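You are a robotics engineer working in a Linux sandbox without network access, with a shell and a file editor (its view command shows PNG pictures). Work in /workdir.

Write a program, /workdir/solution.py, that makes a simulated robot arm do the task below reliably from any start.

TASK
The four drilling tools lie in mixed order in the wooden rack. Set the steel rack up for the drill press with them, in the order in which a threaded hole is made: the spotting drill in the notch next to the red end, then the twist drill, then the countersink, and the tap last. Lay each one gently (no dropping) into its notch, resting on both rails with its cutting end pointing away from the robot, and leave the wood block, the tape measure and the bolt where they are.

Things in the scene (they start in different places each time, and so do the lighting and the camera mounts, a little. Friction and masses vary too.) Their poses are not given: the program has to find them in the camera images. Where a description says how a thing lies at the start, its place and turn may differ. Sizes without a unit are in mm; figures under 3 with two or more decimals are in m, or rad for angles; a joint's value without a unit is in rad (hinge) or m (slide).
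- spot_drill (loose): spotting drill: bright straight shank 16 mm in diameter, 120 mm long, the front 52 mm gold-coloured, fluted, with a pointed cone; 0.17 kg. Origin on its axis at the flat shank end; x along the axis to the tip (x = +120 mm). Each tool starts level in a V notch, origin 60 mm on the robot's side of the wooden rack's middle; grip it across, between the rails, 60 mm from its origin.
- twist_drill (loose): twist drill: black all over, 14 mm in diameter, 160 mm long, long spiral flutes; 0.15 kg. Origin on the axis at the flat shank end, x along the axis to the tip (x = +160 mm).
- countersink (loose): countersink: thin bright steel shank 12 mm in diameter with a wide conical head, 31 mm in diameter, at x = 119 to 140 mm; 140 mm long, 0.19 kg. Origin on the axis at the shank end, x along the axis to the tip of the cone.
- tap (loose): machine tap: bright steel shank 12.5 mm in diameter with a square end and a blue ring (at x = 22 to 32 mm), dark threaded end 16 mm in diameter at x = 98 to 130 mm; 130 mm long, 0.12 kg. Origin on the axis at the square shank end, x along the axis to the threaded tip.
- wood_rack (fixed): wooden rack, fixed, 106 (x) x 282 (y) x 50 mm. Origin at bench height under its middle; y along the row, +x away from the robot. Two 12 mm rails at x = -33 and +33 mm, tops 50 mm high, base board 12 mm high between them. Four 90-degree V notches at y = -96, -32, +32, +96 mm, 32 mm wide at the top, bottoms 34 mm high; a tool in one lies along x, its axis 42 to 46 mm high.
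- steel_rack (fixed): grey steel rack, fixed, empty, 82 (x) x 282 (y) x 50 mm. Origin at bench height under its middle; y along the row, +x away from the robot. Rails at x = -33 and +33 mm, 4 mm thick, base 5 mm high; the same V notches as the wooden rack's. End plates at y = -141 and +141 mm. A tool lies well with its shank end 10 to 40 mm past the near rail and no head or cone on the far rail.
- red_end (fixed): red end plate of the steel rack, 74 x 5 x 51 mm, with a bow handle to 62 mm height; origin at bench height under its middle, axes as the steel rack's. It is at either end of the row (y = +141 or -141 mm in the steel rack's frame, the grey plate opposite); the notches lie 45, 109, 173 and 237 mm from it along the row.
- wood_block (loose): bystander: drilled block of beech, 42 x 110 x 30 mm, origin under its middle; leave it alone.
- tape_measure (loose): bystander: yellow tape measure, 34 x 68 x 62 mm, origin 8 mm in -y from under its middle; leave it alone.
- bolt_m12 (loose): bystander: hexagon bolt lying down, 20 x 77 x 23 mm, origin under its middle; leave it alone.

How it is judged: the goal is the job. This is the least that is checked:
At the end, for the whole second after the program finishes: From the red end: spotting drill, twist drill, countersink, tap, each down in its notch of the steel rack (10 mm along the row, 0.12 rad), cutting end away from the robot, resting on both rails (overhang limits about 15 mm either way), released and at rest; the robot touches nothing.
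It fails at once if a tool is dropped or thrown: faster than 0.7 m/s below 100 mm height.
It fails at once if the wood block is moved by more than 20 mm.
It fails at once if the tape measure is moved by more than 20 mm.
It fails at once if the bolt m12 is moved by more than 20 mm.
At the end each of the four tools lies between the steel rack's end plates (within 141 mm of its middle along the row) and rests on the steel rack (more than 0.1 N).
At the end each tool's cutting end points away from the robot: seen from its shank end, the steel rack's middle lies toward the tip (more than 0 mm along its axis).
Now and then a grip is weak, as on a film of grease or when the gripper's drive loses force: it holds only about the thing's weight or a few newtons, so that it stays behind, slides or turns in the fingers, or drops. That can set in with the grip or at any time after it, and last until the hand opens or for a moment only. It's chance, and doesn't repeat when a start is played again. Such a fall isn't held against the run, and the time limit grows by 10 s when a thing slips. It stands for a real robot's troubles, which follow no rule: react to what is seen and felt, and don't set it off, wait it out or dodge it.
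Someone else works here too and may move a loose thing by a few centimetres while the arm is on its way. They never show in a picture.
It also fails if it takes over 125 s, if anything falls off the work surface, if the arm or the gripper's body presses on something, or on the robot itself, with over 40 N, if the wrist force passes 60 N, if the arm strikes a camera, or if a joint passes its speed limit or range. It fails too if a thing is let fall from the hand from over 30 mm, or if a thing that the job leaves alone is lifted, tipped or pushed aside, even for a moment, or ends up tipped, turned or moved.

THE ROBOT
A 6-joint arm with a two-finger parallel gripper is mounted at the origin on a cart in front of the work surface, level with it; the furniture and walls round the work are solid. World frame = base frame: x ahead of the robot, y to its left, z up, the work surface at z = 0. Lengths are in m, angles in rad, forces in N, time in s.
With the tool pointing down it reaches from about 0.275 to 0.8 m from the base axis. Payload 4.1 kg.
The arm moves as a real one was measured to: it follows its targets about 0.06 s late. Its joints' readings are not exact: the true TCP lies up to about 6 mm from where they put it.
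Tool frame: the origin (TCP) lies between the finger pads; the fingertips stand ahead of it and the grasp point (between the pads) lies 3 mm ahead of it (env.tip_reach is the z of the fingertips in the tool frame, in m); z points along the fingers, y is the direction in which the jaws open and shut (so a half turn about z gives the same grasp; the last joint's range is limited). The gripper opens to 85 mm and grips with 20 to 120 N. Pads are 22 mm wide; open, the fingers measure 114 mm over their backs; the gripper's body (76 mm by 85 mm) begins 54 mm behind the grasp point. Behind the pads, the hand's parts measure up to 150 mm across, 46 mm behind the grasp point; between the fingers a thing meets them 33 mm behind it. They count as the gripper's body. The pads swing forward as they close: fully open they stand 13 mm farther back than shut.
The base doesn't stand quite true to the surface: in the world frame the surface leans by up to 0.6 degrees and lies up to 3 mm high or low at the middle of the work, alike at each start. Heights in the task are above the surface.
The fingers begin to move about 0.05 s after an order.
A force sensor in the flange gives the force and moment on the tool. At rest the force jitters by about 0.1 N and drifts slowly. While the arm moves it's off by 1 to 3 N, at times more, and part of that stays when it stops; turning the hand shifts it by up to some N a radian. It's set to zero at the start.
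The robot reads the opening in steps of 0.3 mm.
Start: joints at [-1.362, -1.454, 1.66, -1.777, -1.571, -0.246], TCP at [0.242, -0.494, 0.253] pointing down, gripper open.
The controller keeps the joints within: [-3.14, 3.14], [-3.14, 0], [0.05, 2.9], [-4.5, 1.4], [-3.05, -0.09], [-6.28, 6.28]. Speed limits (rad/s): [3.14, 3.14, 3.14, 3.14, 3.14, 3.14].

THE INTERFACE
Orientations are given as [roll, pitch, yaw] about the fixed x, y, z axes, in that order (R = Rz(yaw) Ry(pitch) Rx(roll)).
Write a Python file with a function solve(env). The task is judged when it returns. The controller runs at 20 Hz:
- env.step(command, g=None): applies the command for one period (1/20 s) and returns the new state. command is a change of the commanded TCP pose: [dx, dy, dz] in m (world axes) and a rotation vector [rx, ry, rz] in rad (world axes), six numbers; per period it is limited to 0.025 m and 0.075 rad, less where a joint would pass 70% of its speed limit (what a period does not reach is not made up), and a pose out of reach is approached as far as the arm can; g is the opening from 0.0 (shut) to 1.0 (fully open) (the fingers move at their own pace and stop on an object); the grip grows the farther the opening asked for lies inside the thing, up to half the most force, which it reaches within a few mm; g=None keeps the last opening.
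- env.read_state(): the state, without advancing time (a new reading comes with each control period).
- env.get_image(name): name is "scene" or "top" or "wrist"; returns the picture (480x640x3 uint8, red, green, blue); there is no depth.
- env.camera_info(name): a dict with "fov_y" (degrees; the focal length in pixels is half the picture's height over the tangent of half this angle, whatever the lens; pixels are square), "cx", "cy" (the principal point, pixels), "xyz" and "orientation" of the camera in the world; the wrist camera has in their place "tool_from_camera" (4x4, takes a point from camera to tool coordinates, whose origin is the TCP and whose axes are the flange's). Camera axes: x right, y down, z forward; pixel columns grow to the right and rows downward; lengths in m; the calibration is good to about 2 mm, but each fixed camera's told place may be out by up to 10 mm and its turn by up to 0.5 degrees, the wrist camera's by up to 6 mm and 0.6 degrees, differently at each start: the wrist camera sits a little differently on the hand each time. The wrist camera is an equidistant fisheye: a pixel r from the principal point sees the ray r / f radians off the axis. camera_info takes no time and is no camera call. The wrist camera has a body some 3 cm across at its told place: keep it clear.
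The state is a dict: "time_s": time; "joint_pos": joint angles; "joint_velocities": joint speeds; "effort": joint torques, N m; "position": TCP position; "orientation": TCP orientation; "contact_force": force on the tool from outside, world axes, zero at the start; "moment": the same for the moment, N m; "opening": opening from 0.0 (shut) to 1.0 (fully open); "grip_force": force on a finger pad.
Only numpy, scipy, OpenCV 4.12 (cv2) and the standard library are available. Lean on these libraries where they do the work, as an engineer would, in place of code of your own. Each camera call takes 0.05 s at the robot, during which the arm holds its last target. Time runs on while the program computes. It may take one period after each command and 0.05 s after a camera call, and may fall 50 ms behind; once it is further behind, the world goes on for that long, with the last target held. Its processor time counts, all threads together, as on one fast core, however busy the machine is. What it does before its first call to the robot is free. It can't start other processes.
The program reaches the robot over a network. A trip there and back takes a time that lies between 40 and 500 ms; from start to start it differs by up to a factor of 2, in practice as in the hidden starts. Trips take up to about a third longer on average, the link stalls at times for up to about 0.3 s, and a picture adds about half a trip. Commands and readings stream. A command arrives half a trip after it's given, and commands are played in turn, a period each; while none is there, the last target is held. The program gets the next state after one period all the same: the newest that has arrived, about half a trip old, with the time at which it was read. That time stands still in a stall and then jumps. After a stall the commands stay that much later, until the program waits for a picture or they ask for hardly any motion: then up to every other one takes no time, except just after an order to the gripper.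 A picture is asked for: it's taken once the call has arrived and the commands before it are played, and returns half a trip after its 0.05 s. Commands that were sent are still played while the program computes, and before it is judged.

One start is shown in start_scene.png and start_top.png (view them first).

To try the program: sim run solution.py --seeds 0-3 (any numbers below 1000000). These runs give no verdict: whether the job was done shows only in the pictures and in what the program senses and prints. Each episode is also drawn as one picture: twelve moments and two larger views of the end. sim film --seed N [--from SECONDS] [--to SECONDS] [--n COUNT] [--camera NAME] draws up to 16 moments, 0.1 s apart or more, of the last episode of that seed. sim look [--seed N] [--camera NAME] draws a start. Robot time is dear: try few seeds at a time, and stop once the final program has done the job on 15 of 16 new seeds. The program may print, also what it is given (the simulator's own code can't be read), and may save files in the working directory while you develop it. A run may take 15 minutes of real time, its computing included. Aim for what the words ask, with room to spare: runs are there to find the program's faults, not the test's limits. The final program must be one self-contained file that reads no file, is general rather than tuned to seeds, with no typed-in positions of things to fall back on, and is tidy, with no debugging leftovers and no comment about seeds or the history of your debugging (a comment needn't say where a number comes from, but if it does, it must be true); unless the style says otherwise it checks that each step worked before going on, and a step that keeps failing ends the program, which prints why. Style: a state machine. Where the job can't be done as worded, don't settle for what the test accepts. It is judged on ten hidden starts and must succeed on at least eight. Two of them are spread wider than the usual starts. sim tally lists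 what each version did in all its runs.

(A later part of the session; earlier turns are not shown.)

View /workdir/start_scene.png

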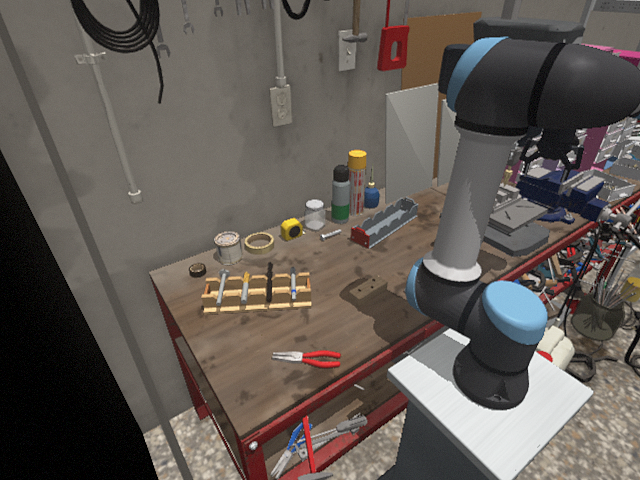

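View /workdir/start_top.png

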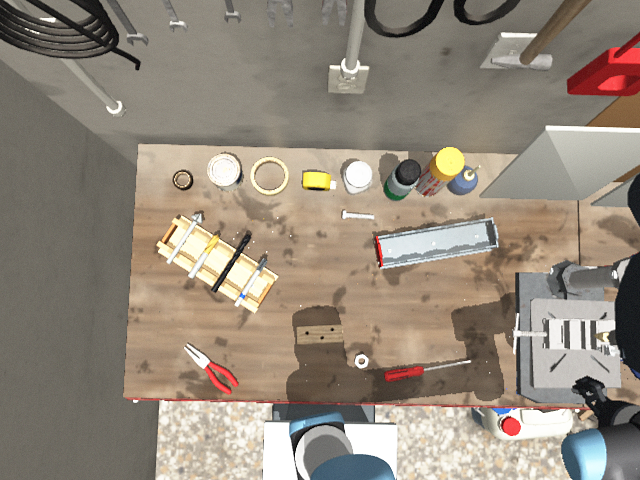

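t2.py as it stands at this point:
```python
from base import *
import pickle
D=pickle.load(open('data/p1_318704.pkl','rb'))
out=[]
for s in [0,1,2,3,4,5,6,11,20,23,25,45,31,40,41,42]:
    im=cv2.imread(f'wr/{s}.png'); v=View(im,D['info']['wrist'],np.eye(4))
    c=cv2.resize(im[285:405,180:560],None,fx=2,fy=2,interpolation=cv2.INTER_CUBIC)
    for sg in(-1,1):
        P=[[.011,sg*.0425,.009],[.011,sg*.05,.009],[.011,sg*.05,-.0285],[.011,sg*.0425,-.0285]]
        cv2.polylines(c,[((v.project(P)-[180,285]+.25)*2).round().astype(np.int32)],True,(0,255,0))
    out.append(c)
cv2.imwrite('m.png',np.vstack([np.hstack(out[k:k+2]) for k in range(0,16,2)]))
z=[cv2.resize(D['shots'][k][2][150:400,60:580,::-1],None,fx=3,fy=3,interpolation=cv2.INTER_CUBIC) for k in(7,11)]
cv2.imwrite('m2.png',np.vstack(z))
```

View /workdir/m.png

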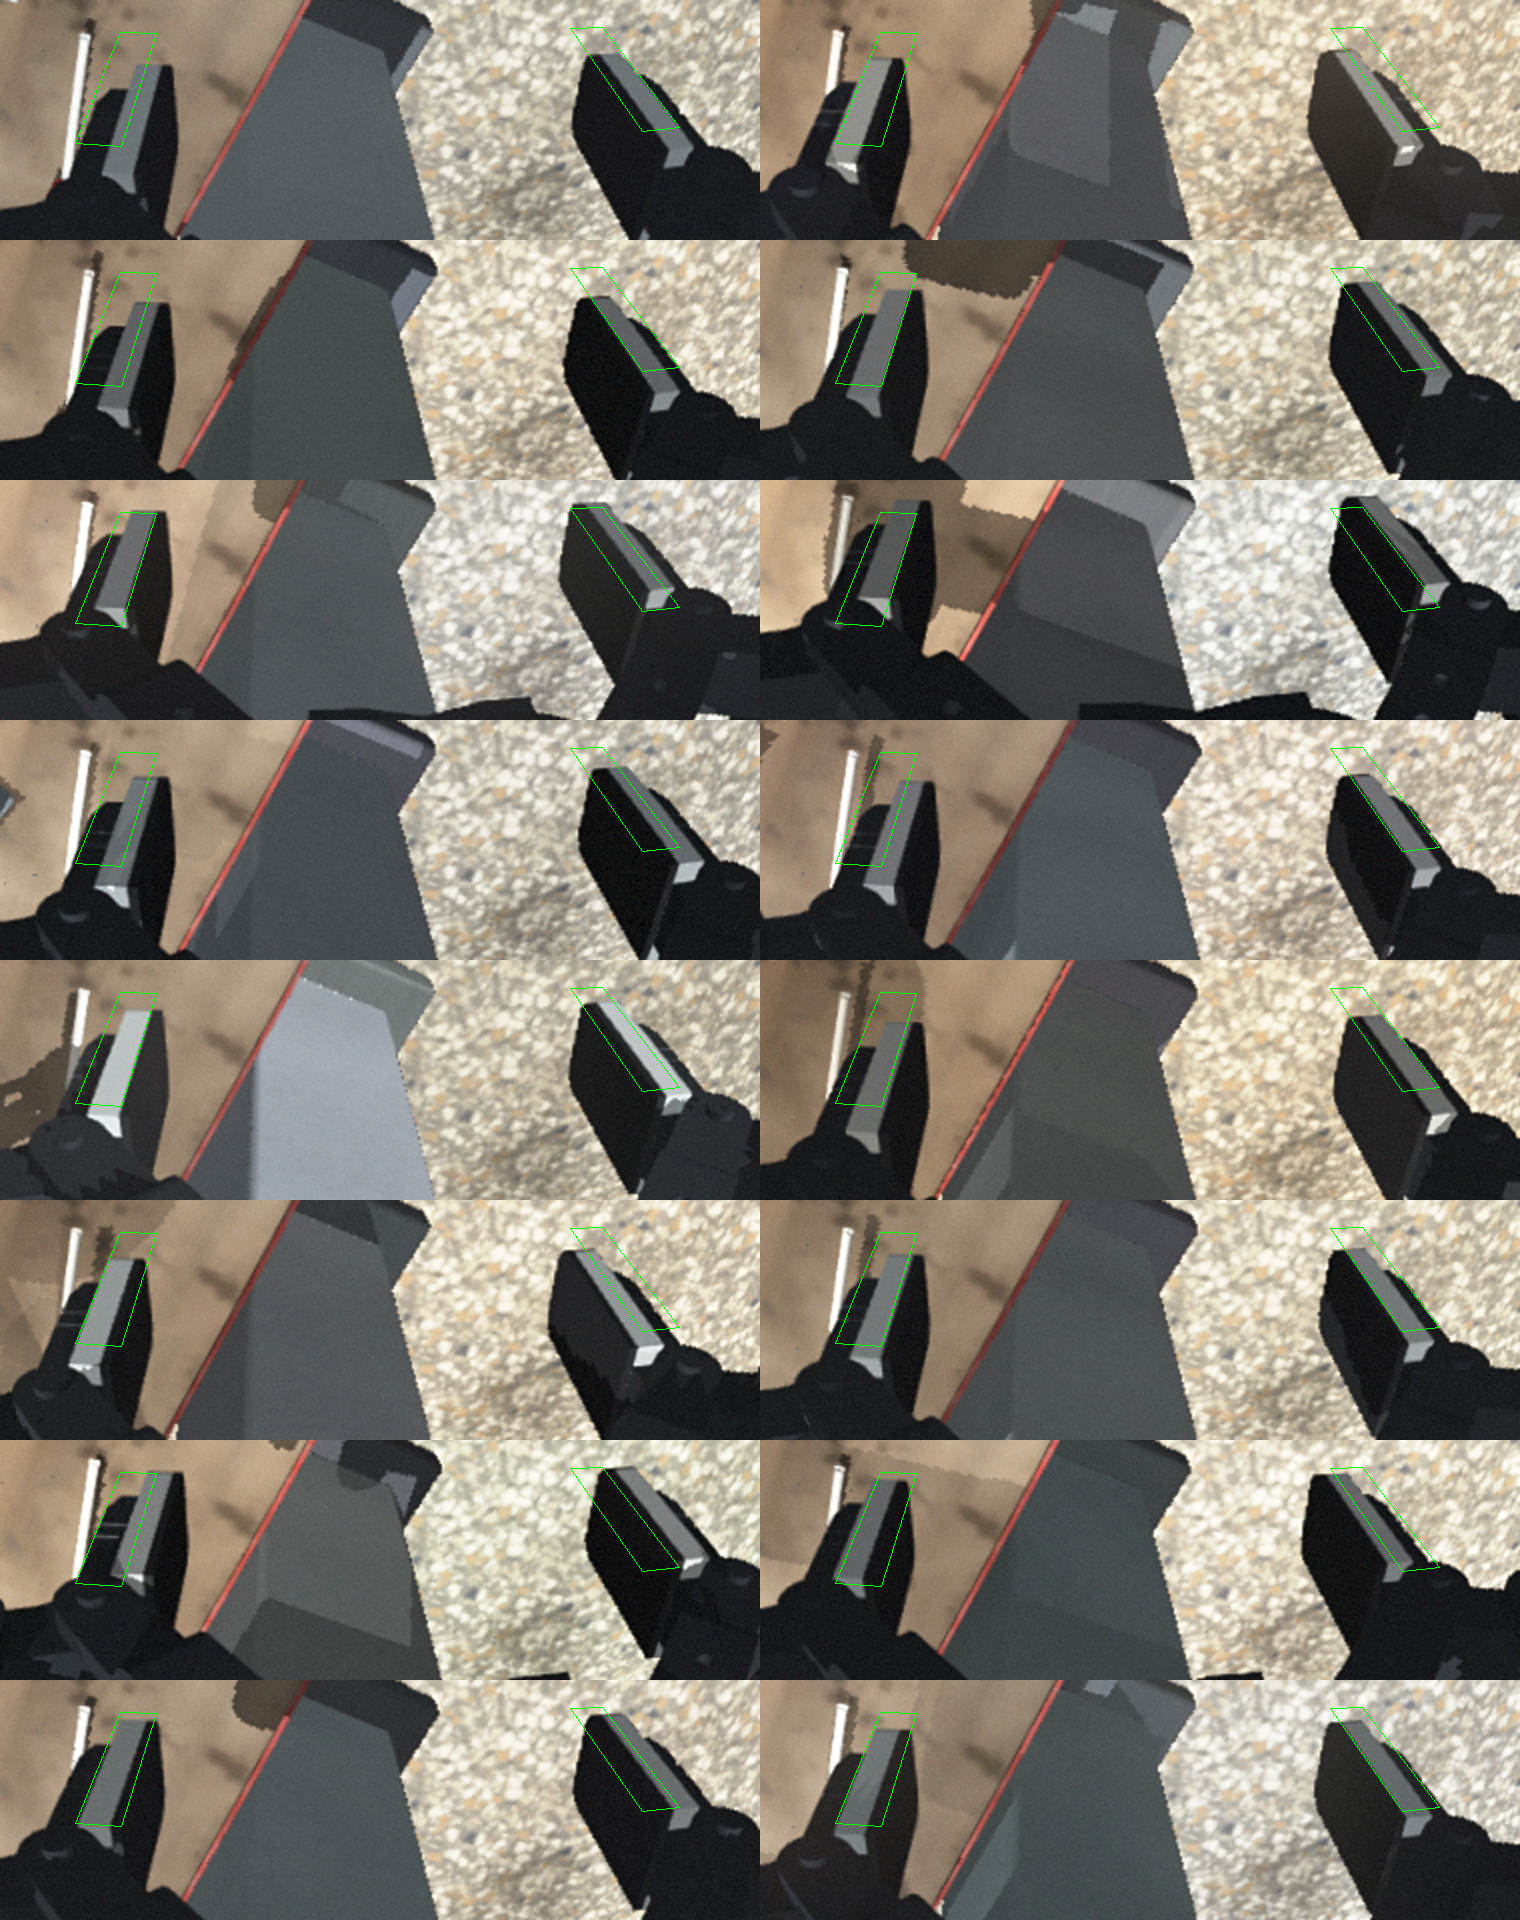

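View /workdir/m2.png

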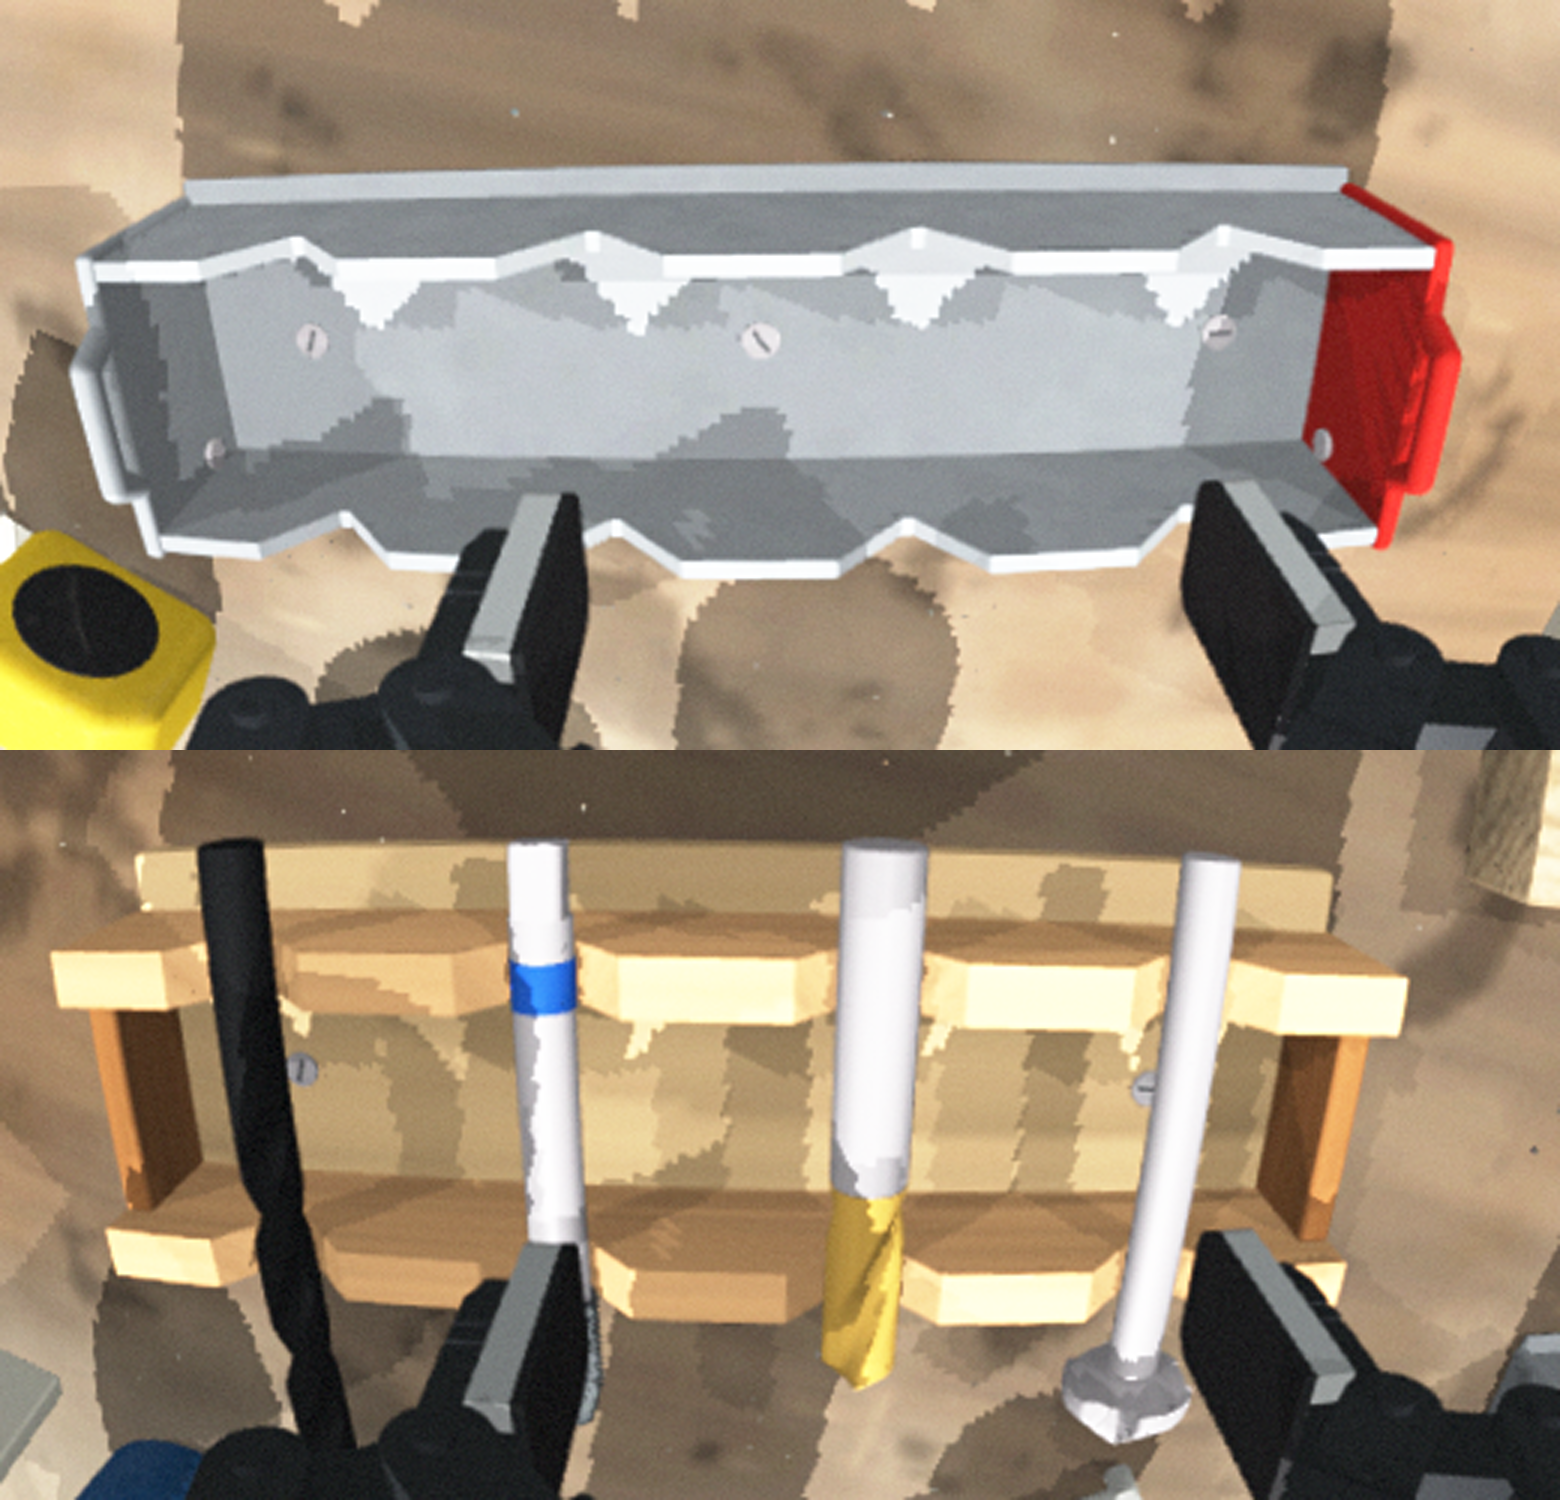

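```bash
cd /workdir; python3 -c "import scipy;print(scipy.__version__)"; cat > vision.py <<'E'
"""Move four drilling tools from the wooden rack to the steel rack, in working order.

The top camera gives the racks roughly. Everything finer comes from fitting edge and
colour models to wrist pictures. The job itself is the state machine in class Job.
Units are metres, radians, seconds and newtons.
"""
from dataclasses import dataclass
from enum import Enum, auto
from functools import cached_property
from itertools import product

import cv2
import numpy as np
from scipy.optimize import differential_evolution
from scipy.spatial.distance import cdist
from scipy.spatial.transform import Rotation

cv2.setNumThreads(1)

MM = 0.001
PERIOD = 0.05

FULL_OPENING = 85 * MM
PAD_HALF_WIDTH = 11 * MM
PAD_THICKNESS = 7.5 * MM
FINGER_THICKNESS = 14.5 * MM

NOTCHES = np.array([-96, -32, 32, 96]) * MM
NOTCH_BOTTOM = 34 * MM
RAIL_X = 33 * MM
RAIL_TOP = 50 * MM
RACK_END = 141 * MM

BRIGHT, GOLD, BLACK, BLUE, DARK = range(5)


# ---------------------------------------------------------------- geometry

def frame(xyz, rpy=(0, 0, 0)):
    pose = np.eye(4)
    pose[:3, :3] = Rotation.from_euler("xyz", rpy).as_matrix()
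    pose[:3, 3] = xyz
    return pose


def apply(pose, points):
    return np.asarray(points) @ pose[:3, :3].T + pose[:3, 3]


def unit(vectors):
    return vectors / (np.linalg.norm(vectors, axis=-1, keepdims=True) + 1e-12)


def direction(yaw, dip):
    """Unit vector with the given heading, pointing `dip` below the horizontal."""
    return np.stack([np.cos(yaw) * np.cos(dip), np.sin(yaw) * np.cos(dip), -np.sin(dip)], -1)


def ramp(value, zero, one):
    return np.clip((value - zero) / (one - zero), 0, 1)


def grid(*axes):
    return np.stack(np.meshgrid(*axes, indexing="ij"), -1)


def fingertip(opening):
    """How far the fingertips stand ahead of the TCP; the pads swing on an arc."""
    return np.interp(opening / MM, [0, 15, 30, 45, 60, 85], [22, 21.7, 20.8, 19, 16.3, 9]) * MM


def outline(polylines, spacing):
    """Evenly spaced points on the polylines, and the tangent at each."""
    points, tangents = [], []
    for line in map(np.array, polylines):
        for a, b in zip(line, line[1:]):
            count = max(1, round(np.linalg.norm(b - a) / spacing))
            points += [a + (b - a) * (i + 0.5) / count for i in range(count)]
            tangents += [unit(b - a)] * count
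    return np.array(points), np.array(tangents)


def maximise(score, guess, spread, size=15, rounds=50):
    """Best parameters within guess +- spread, and their score; `score` takes one set per row."""
    guess, spread = np.asarray(guess, float), np.asarray(spread, float)
    best = differential_evolution(
        lambda u: -score(guess + u.T * spread), [(-1, 1)] * len(guess), x0=np.zeros(len(guess)),
        popsize=size, maxiter=rounds, tol=0.002, mutation=(0.4, 0.9), recombination=0.9,
        polish=False, vectorized=True, updating="deferred", seed=0)
    return guess + best.x * spread, -best.fun


# ---------------------------------------------------------------- pictures

class View:
    """A picture with its camera model. A wrist picture also has the hand's pose and opening."""

    def __init__(self, image, info, hand=None, opening=None):
        self.image, self.hand, self.opening = image, hand, opening
        if hand is None:
            self.pose = frame(info["xyz"], info["orientation"])
        else:
            self.pose = hand @ info["tool_from_camera"]
        self.focal = image.shape[0] / 2 / np.tan(np.radians(info["fov_y"]) / 2)
        self.centre = np.array([info["cx"], info["cy"]])

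    def project(self, points):
        p = (points - self.pose[:3, 3]) @ self.pose[:3, :3]
        if self.hand is None:
            scale = 1 / p[..., 2]
        else:
            radius = np.sqrt(p[..., 0] ** 2 + p[..., 1] ** 2) + 1e-9
            scale = np.arctan2(radius, p[..., 2]) / radius
        return (p[..., :2] * (self.focal * scale)[..., None] + self.centre).astype(np.float32)

    def sample(self, layer, points):
        """The layer's values where a 2-D array of world points shows."""
        return cv2.remap(layer, self.project(points), None, cv2.INTER_LINEAR)

    @cached_property
    def unhidden(self):
        """1 where the picture shows the scene, 0 where it shows the gripper."""
        mask = np.ones(self.image.shape[:2], np.float32)
        if self.opening is None:
            return mask
        gap, tip = self.opening / 2 / MM, fingertip(self.opening) / MM
        pad = list(product((-12, 12), (gap, gap + 9), (tip + 1, tip - 40)))
        back = list(product((-9, 9), (gap + 5, gap + 16), (tip - 8, tip - 45)))
        links = [*product((-16, 16), (gap, gap + 30), [tip - 38]), *product((-20, 20), (8, 70), [-75])]
        body = list(product((-32, 32), (0, 45), (-53, -90)))
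        for part, side in product((pad, back, links, body), (-1, 1)):
            corners = self.project(apply(self.hand, np.array(part) * [MM, side * MM, MM]))
            cv2.fillConvexPoly(mask, cv2.convexHull(corners.round().astype(np.int32)), 0)
        return mask

    @cached_property
    def edges(self):
        """Blurred thin edges as (cos, sin) of twice the angle of their normal."""
        smooth = cv2.GaussianBlur(self.image, (0, 0), 0.9)
        gx, gy = (cv2.Sobel(smooth, cv2.CV_32F, *order) for order in ((1, 0), (0, 1)))
        xx, yy, xy = (cv2.transform(a * b, np.ones((1, 3))) for a, b in ((gx, gx), (gy, gy), (gx, gy)))
        weight = (cv2.Canny(smooth, 14, 28, L2gradient=True) > 0) * self.unhidden / (xx + yy + 50 ** 2)
        field = cv2.merge([(xx - yy) * weight, 2 * xy * weight])
        return 2.2 * (cv2.GaussianBlur(field, (0, 0), 1.1) + cv2.GaussianBlur(field, (0, 0), 3.5))

    @cached_property
    def colours(self):
        """How well each pixel suits each of the tools' colours, 0 to 1."""
        r, g, b = cv2.split(cv2.GaussianBlur(self.image, (0, 0), 0.9).astype(np.float32) + 8)
        neutral = ramp(abs(r - b) / (r + b), 0.13, 0.07)
        layers = {
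            BRIGHT: neutral * ramp(g, 80, 140),
            GOLD: ramp((g - b) / (g + b), 0.18, 0.30) * ramp(g / r, 0.70, 0.78),
            BLACK: ramp(r, 105, 70) * ramp(r - b, 26, 14),
            BLUE: ramp((b - r) / (b + r), 0.15, 0.3),
            DARK: neutral * ramp(g, 235, 185) * ramp(g, 30, 55),
        }
        return {colour: layer * self.unhidden for colour, layer in layers.items()}

    def edge_match(self, points, tangents):
        """Per row of model edge points: about 1 if all lie on picture edges, about 0 by chance."""
        pixels = self.project(points)
        along = self.project(points + tangents * MM) - pixels
        u, v = along[..., 0], along[..., 1]
        field = cv2.remap(self.edges, pixels, None, cv2.INTER_LINEAR)
        match = (field[..., 0] * (v * v - u * u) - field[..., 1] * 2 * u * v) / (u * u + v * v + 1e-9)
        return match.mean(axis=1)


def camera_shift(views):
    """Where the wrist camera sits relative to its told place, from the wide-open pads it sees."""
    tip, gap, x = fingertip(FULL_OPENING), FULL_OPENING / 2, PAD_HALF_WIDTH
    root = tip - 32 * MM
    lines = []
    for side in (-1, 1):
        face, rubber, back = side * gap, side * (gap + 1.3 * MM), side * (gap + PAD_THICKNESS)
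        lines.append([(-x, face, tip - 20 * MM), (-x, face, tip), (x, face, tip), (x, back, tip), (x, back, root)])
        lines.append([(x, rubber, tip), (x, rubber, root)])
    points, tangents = outline(lines, 2 * MM)

    def score(shifts):
        return np.mean([view.edge_match(apply(view.hand, points - shifts[:, None]), tangents @ view.hand[:3, :3].T)
                        for view in views], axis=0)

    return maximise(score, np.zeros(3), [9 * MM] * 3, size=50)


# ---------------------------------------------------------------- racks

@dataclass
class Rack:
    width: float
    rail_thickness: float
    base_height: float
    place: np.ndarray = None  # x, y, z, yaw

    @property
    def pose(self):
        return frame(self.place[:3], (0, 0, self.place[3]))

    @cached_property
    def edges(self):
        profile = [(-RACK_END, RAIL_TOP)]
        for y in NOTCHES:
            profile += [(y - 16 * MM, RAIL_TOP), (y, NOTCH_BOTTOM), (y + 16 * MM, RAIL_TOP)]
        profile.append((RACK_END, RAIL_TOP))
        half = self.rail_thickness / 2
        lines = [[(x + face, y, z) for y, z in profile] for x, face in product((-RAIL_X, RAIL_X), (-half, half))]
        lines += [[(x - half, y, z), (x + half, y, z)]
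                  for x, (y, z) in product((-RAIL_X, RAIL_X), profile) if z == RAIL_TOP]
        lines.append([(-self.width / 2, y, self.base_height) for y in (-RACK_END, RACK_END)])
        return outline(lines, 7 * MM)

    def fit(self, view, spread, size=15):
        """The best place near the present one, and how well it matches."""
        points, tangents = self.edges

        def score(places):
            turns = Rotation.from_rotvec(places[:, 3:] * [0, 0, -1]).as_matrix()
            return view.edge_match(points @ turns + places[:, None, :3], tangents @ turns)

        return maximise(score, self.place, spread, size)
E
cat > t3.py <<'E'
from vision import *
import pickle,time
np.set_printoptions(precision=4,suppress=True,linewidth=200)
D=pickle.load(open('data/p1_318704.pkl','rb')); info=D['info']['wrist']
for s in [0,1,2,3,4,5,6,11,20,23,25,45,31,40,41,42]:
    im=cv2.imread(f'wr/{s}.png')[...,::-1].copy(); t=time.process_time()
    sh,sc=camera_shift([View(im,info,np.eye(4))]); print(s,sh*1000,round(sc,2),round(time.process_time()-t,2))
W=[s for s in D['shots'] if s[1]=='wrist']
H=lambda st: frame(st['position'],st['orientation'])
for tag,c,im,st in W[:9]: print(tag,camera_shift([View(im,info,H(st))]))
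sh,_=camera_shift([View(im,info,H(st)) for _,_,im,st in W[:2]])
info['tool_from_camera'][:3,3]+=sh
out=[]
for tag,c,im,st in W[1:]:
    v=View(im,info,H(st),st['opening']*.085)
    R,q=(Rack(.082,.004,.005),D['s']) if tag[:2]=='s_' else (Rack(.106,.012,.012),D['w'])
    R.place=np.array([q[1],q[2],0,q[3]]); t=time.process_time()
    R.place,sc=R.fit(v,[.03,.03,.012,.15],40); print(tag,R.place,round(sc,2),round(time.process_time()-t,2))
    o=im[...,::-1].copy(); o[...,2][v.unhidden==0]=160
    for p in v.project(apply(R.pose,R.edges[0])): cv2.circle(o,tuple(int(round(x)) for x in p),1,(0,200,0),-1)
    out.append(o)
out=[out[i] for i in(0,1,3,5,8,9)]
cv2.imwrite('m.png',np.vstack([np.hstack(out[k:k+2]) for k in range(0,6,2)]))
E
python3 t3.py
```

View /workdir/m.png

```text
1.16.1
0 [ 3.0205 -3.5903  6.6872] 0.69 0.18
1 [2.626  2.1911 5.1723] 0.67 0.14
2 [ 5.1992 -2.3988  2.7688] 0.69 0.16
3 [-0.4592 -1.77    7.2053] 0.68 0.17
4 [-0.6734 -1.9604 -0.4215] 0.7 0.18
5 [-3.2228 -3.2481  0.8489] 0.7 0.15
6 [-0.0392 -3.499   8.9524] 0.69 0.19
11 [ 5.3693 -3.2852  1.7231] 0.7 0.17
20 [-0.0261 -2.0769  6.651 ] 0.69 0.16
23 [ 1.14   -1.9144  6.7383] 0.68 0.17
25 [3.1431 1.7231 5.1331] 0.68 0.16
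45 [ 3.6811 -1.1769  1.7854] 0.7 0.12
31 [-2.2266 -5.7775  2.9506] 0.72 0.16
40 [1.2587 2.2855 0.5224] 0.68 0.15
41 [-2.8531 -1.6611  8.1938] 0.7 0.19
42 [1.2692 0.5104 4.137 ] 0.69 0.16
start (array([0.0031, 0.0017, 0.0051]), np.float64(0.689736008644104))
s_hi (array([0.0027, 0.0021, 0.0038]), np.float64(0.7075141072273254))
s_lo (array([0.0033, 0.0018, 0.0045]), np.float64(0.6480814814567566))
s_lo (array([0.0026, 0.0022, 0.0019]), np.float64(0.7070483565330505))
w_hi (array([0.0028, 0.0021, 0.0038]), np.float64(0.6694844961166382))
w_lo (array([0.0028, 0.0021, 0.0041]), np.float64(0.6977996826171875))
w_lo (array([0.0035, 0.0015, 0.0001]), np.float64(0.6564417481422424))
w_lo (array([0.0031, 0.0019, 0.0047]), np.float64(0.7095455527305603))
w_lo (array([0.0027, 0.0021, 0.004 ]), np.float64(0.718502938747406))
s_hi [ 0.5634  0.2291 -0.0061  0.2214] 0.83 0.31
s_lo [ 0.5628  0.2292 -0.006   0.222 ] 0.74 0.33
s_lo [ 0.5631  0.2297 -0.0058  0.2217] 0.76 0.39
w_hi [ 0.5407 -0.1845 -0.0071  0.2935] 0.52 0.41
w_lo [ 0.5397 -0.1844 -0.0078  0.294 ] 0.52 0.44
w_lo [ 0.5199 -0.1897 -0.0038  0.292 ] 0.19 0.56
w_lo [ 0.5404 -0.1836 -0.0075  0.2936] 0.55 0.43
w_lo [ 0.5406 -0.1834 -0.0068  0.2926] 0.61 0.5
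half [ 0.5406 -0.1834 -0.0068  0.293 ] 0.57 0.46
shut [ 0.5406 -0.1834 -0.0068  0.2932] 0.53 0.47
```

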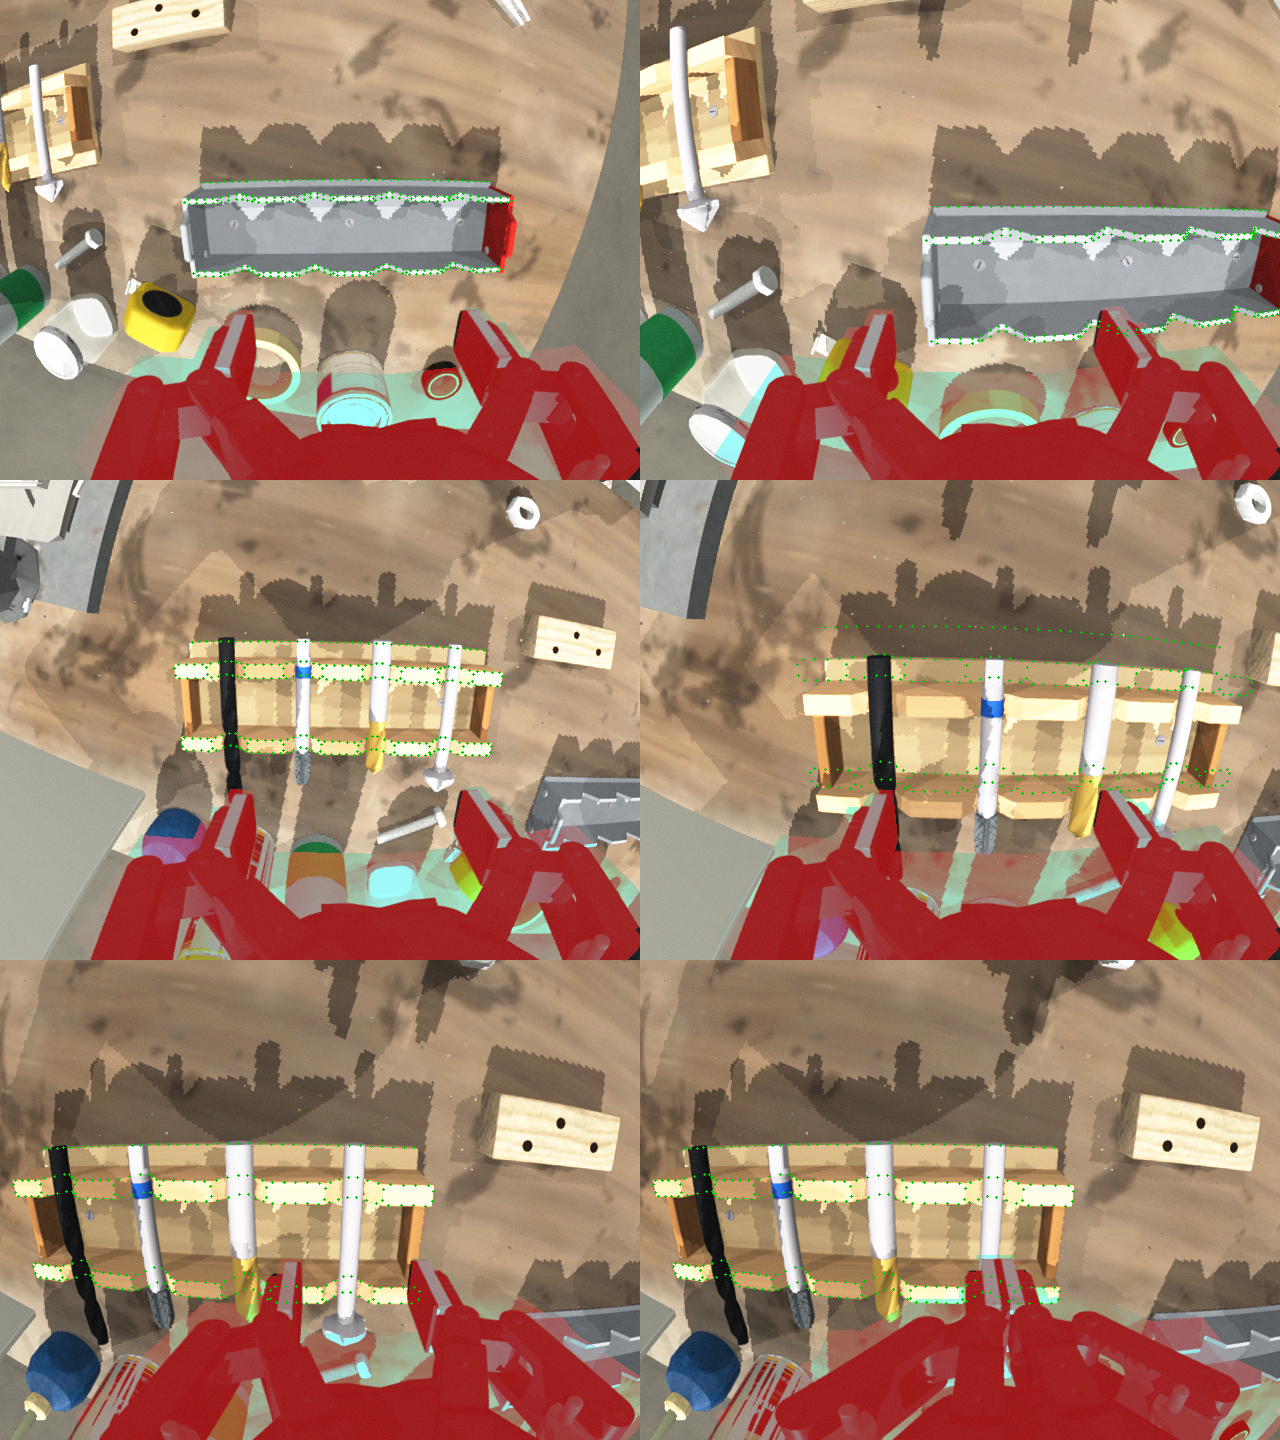

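```bash
cd /workdir; cat > t4.py <<'E'
from vision import *
import pickle,time
from scipy.optimize import minimize
np.set_printoptions(precision=2,suppress=True,linewidth=200)
D=pickle.load(open('data/p1_318704.pkl','rb')); info=D['info']['wrist']
W=[s for s in D['shots'] if s[1]=='wrist']
def model(gap,tip,rub,th,ln,x=11):
    P=[];T=[]
    for s in(-1,1):
        f,r,b=s*gap,s*(gap+rub),s*(gap+th)
        for a,c,n in [((-x,f,tip-20),(-x,f,tip),10),((-x+1,f,tip),(x-1,f,tip),10),((x,f,tip),(x,b,tip),6),((x,b,tip),(x,b,tip-ln),14),((x,r,tip),(x,r,tip-ln),14),((x,r,tip-ln),(x,b,tip-ln),6)]:
            a,c=np.array(a),np.array(c); P+=[a+(c-a)*(i+.5)/n for i in range(n)]; T+=[unit(c-a)]*n
    return np.array(P)*MM,np.array(T)
def sc(v,sh,*g):
    P,T=model(*g); return v.edge_match((P-sh*MM)[None],T)[0]
out=[]
A=[]
for s in [0,1,2,3,4,5,6,11,20,23,25,45,31,40,41,42]:
    im=cv2.imread(f'wr/{s}.png')[...,::-1].copy(); v=View(im,info,np.eye(4))
    sh,_=camera_shift([v])
    p,b=maximise(lambda Q:np.array([sc(v,p[:3],42.5,9,*p[3:]) for p in Q]),[*sh*1000,1.3,7.5,37],[2,1.5,4,1,1,3],6,40)
    print(s,p,b); A.append(p)
    if s in(0,25):
        c=cv2.resize(im[295:395,200:530,::-1],None,fx=5,fy=5,interpolation=cv2.INTER_CUBIC)
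        for q in v.project(model(42.5,9,*p[3:])[0]-p[:3]*MM): cv2.circle(c,tuple(int(x) for x in ((q-[200,295])*5+2).round()),1,(0,255,0),-1)
        out.append(c)
    if s==25: p25=p
print(np.mean(A,0),np.std(A,0))
for tag,c,im,st in W[-3:]:
    v=View(im,info,np.eye(4)); g=st['opening']*42.5
    p,b=maximise(lambda Q:np.array([sc(v,p25[:3],p[0],p[1],*p25[3:]) for p in Q]),[g,fingertip(g*2e-3)*1000],[3,8],15,30); print(tag,g,p,b)
    c=cv2.resize(im[295:395,200:530,::-1],None,fx=5,fy=5,interpolation=cv2.INTER_CUBIC)
    for q in v.project(model(*p,*p25[3:])[0]-p25[:3]*MM): cv2.circle(c,tuple(int(x) for x in ((q-[200,295])*5+2).round()),1,(0,255,0),-1)
    out.append(c)
cv2.imwrite('m.png',np.vstack([out[i] for i in (0,2,3,4)]))
E
python3 t4.py
```

View /workdir/m.png

```text
0 [ 2.99 -3.6   6.41  1.5   6.55 34.1 ] 0.7424331903457642
1 [ 2.58  2.38  4.44  1.75  6.82 35.29] 0.7592290043830872
2 [ 5.5  -2.35  2.17  2.15  7.13 34.61] 0.8032342195510864
3 [-0.31 -1.85  6.66  1.69  6.75 34.07] 0.7785872220993042
4 [-0.79 -1.79 -0.67  1.79  6.69 34.04] 0.7948774099349976
5 [-3.17 -3.02  0.07  1.92  7.01 34.27] 0.8072813153266907
6 [ 0.22 -3.48  8.09  1.83  6.72 34.03] 0.8062916398048401
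11 [ 5.58 -3.15  1.37  2.02  6.97 34.55] 0.8114611506462097
20 [-0.12 -1.91  6.48  1.76  6.82 34.04] 0.7760688662528992
23 [ 1.71 -2.03  8.07  1.88  6.85 34.31] 0.7843102812767029
25 [ 2.64  2.05  4.25  1.6   6.6  34.18] 0.7871102690696716
45 [ 3.83 -1.09  1.4   1.91  6.99 34.6 ] 0.8109723329544067
31 [-2.31 -5.67  3.21  1.81  6.93 35.24] 0.8046407103538513
40 [ 1.48  2.23 -0.09  1.76  6.77 34.01] 0.7766417264938354
41 [-2.94 -1.4   8.03  1.91  6.96 34.02] 0.7885450720787048
42 [ 1.09  0.82  4.05  1.88  6.83 34.09] 0.7948886752128601
[ 1.12 -1.49  4.    1.82  6.84 34.34] [2.62 2.23 2.96 0.15 0.15 0.4 ]
w_lo 42.51393442622951 [42.48  8.97] 0.8191436529159546
half 23.450146370023422 [23.41 18.71] 0.7437096238136292
shut 0.0 [ 0.01 21.21] 0.4578723907470703
```

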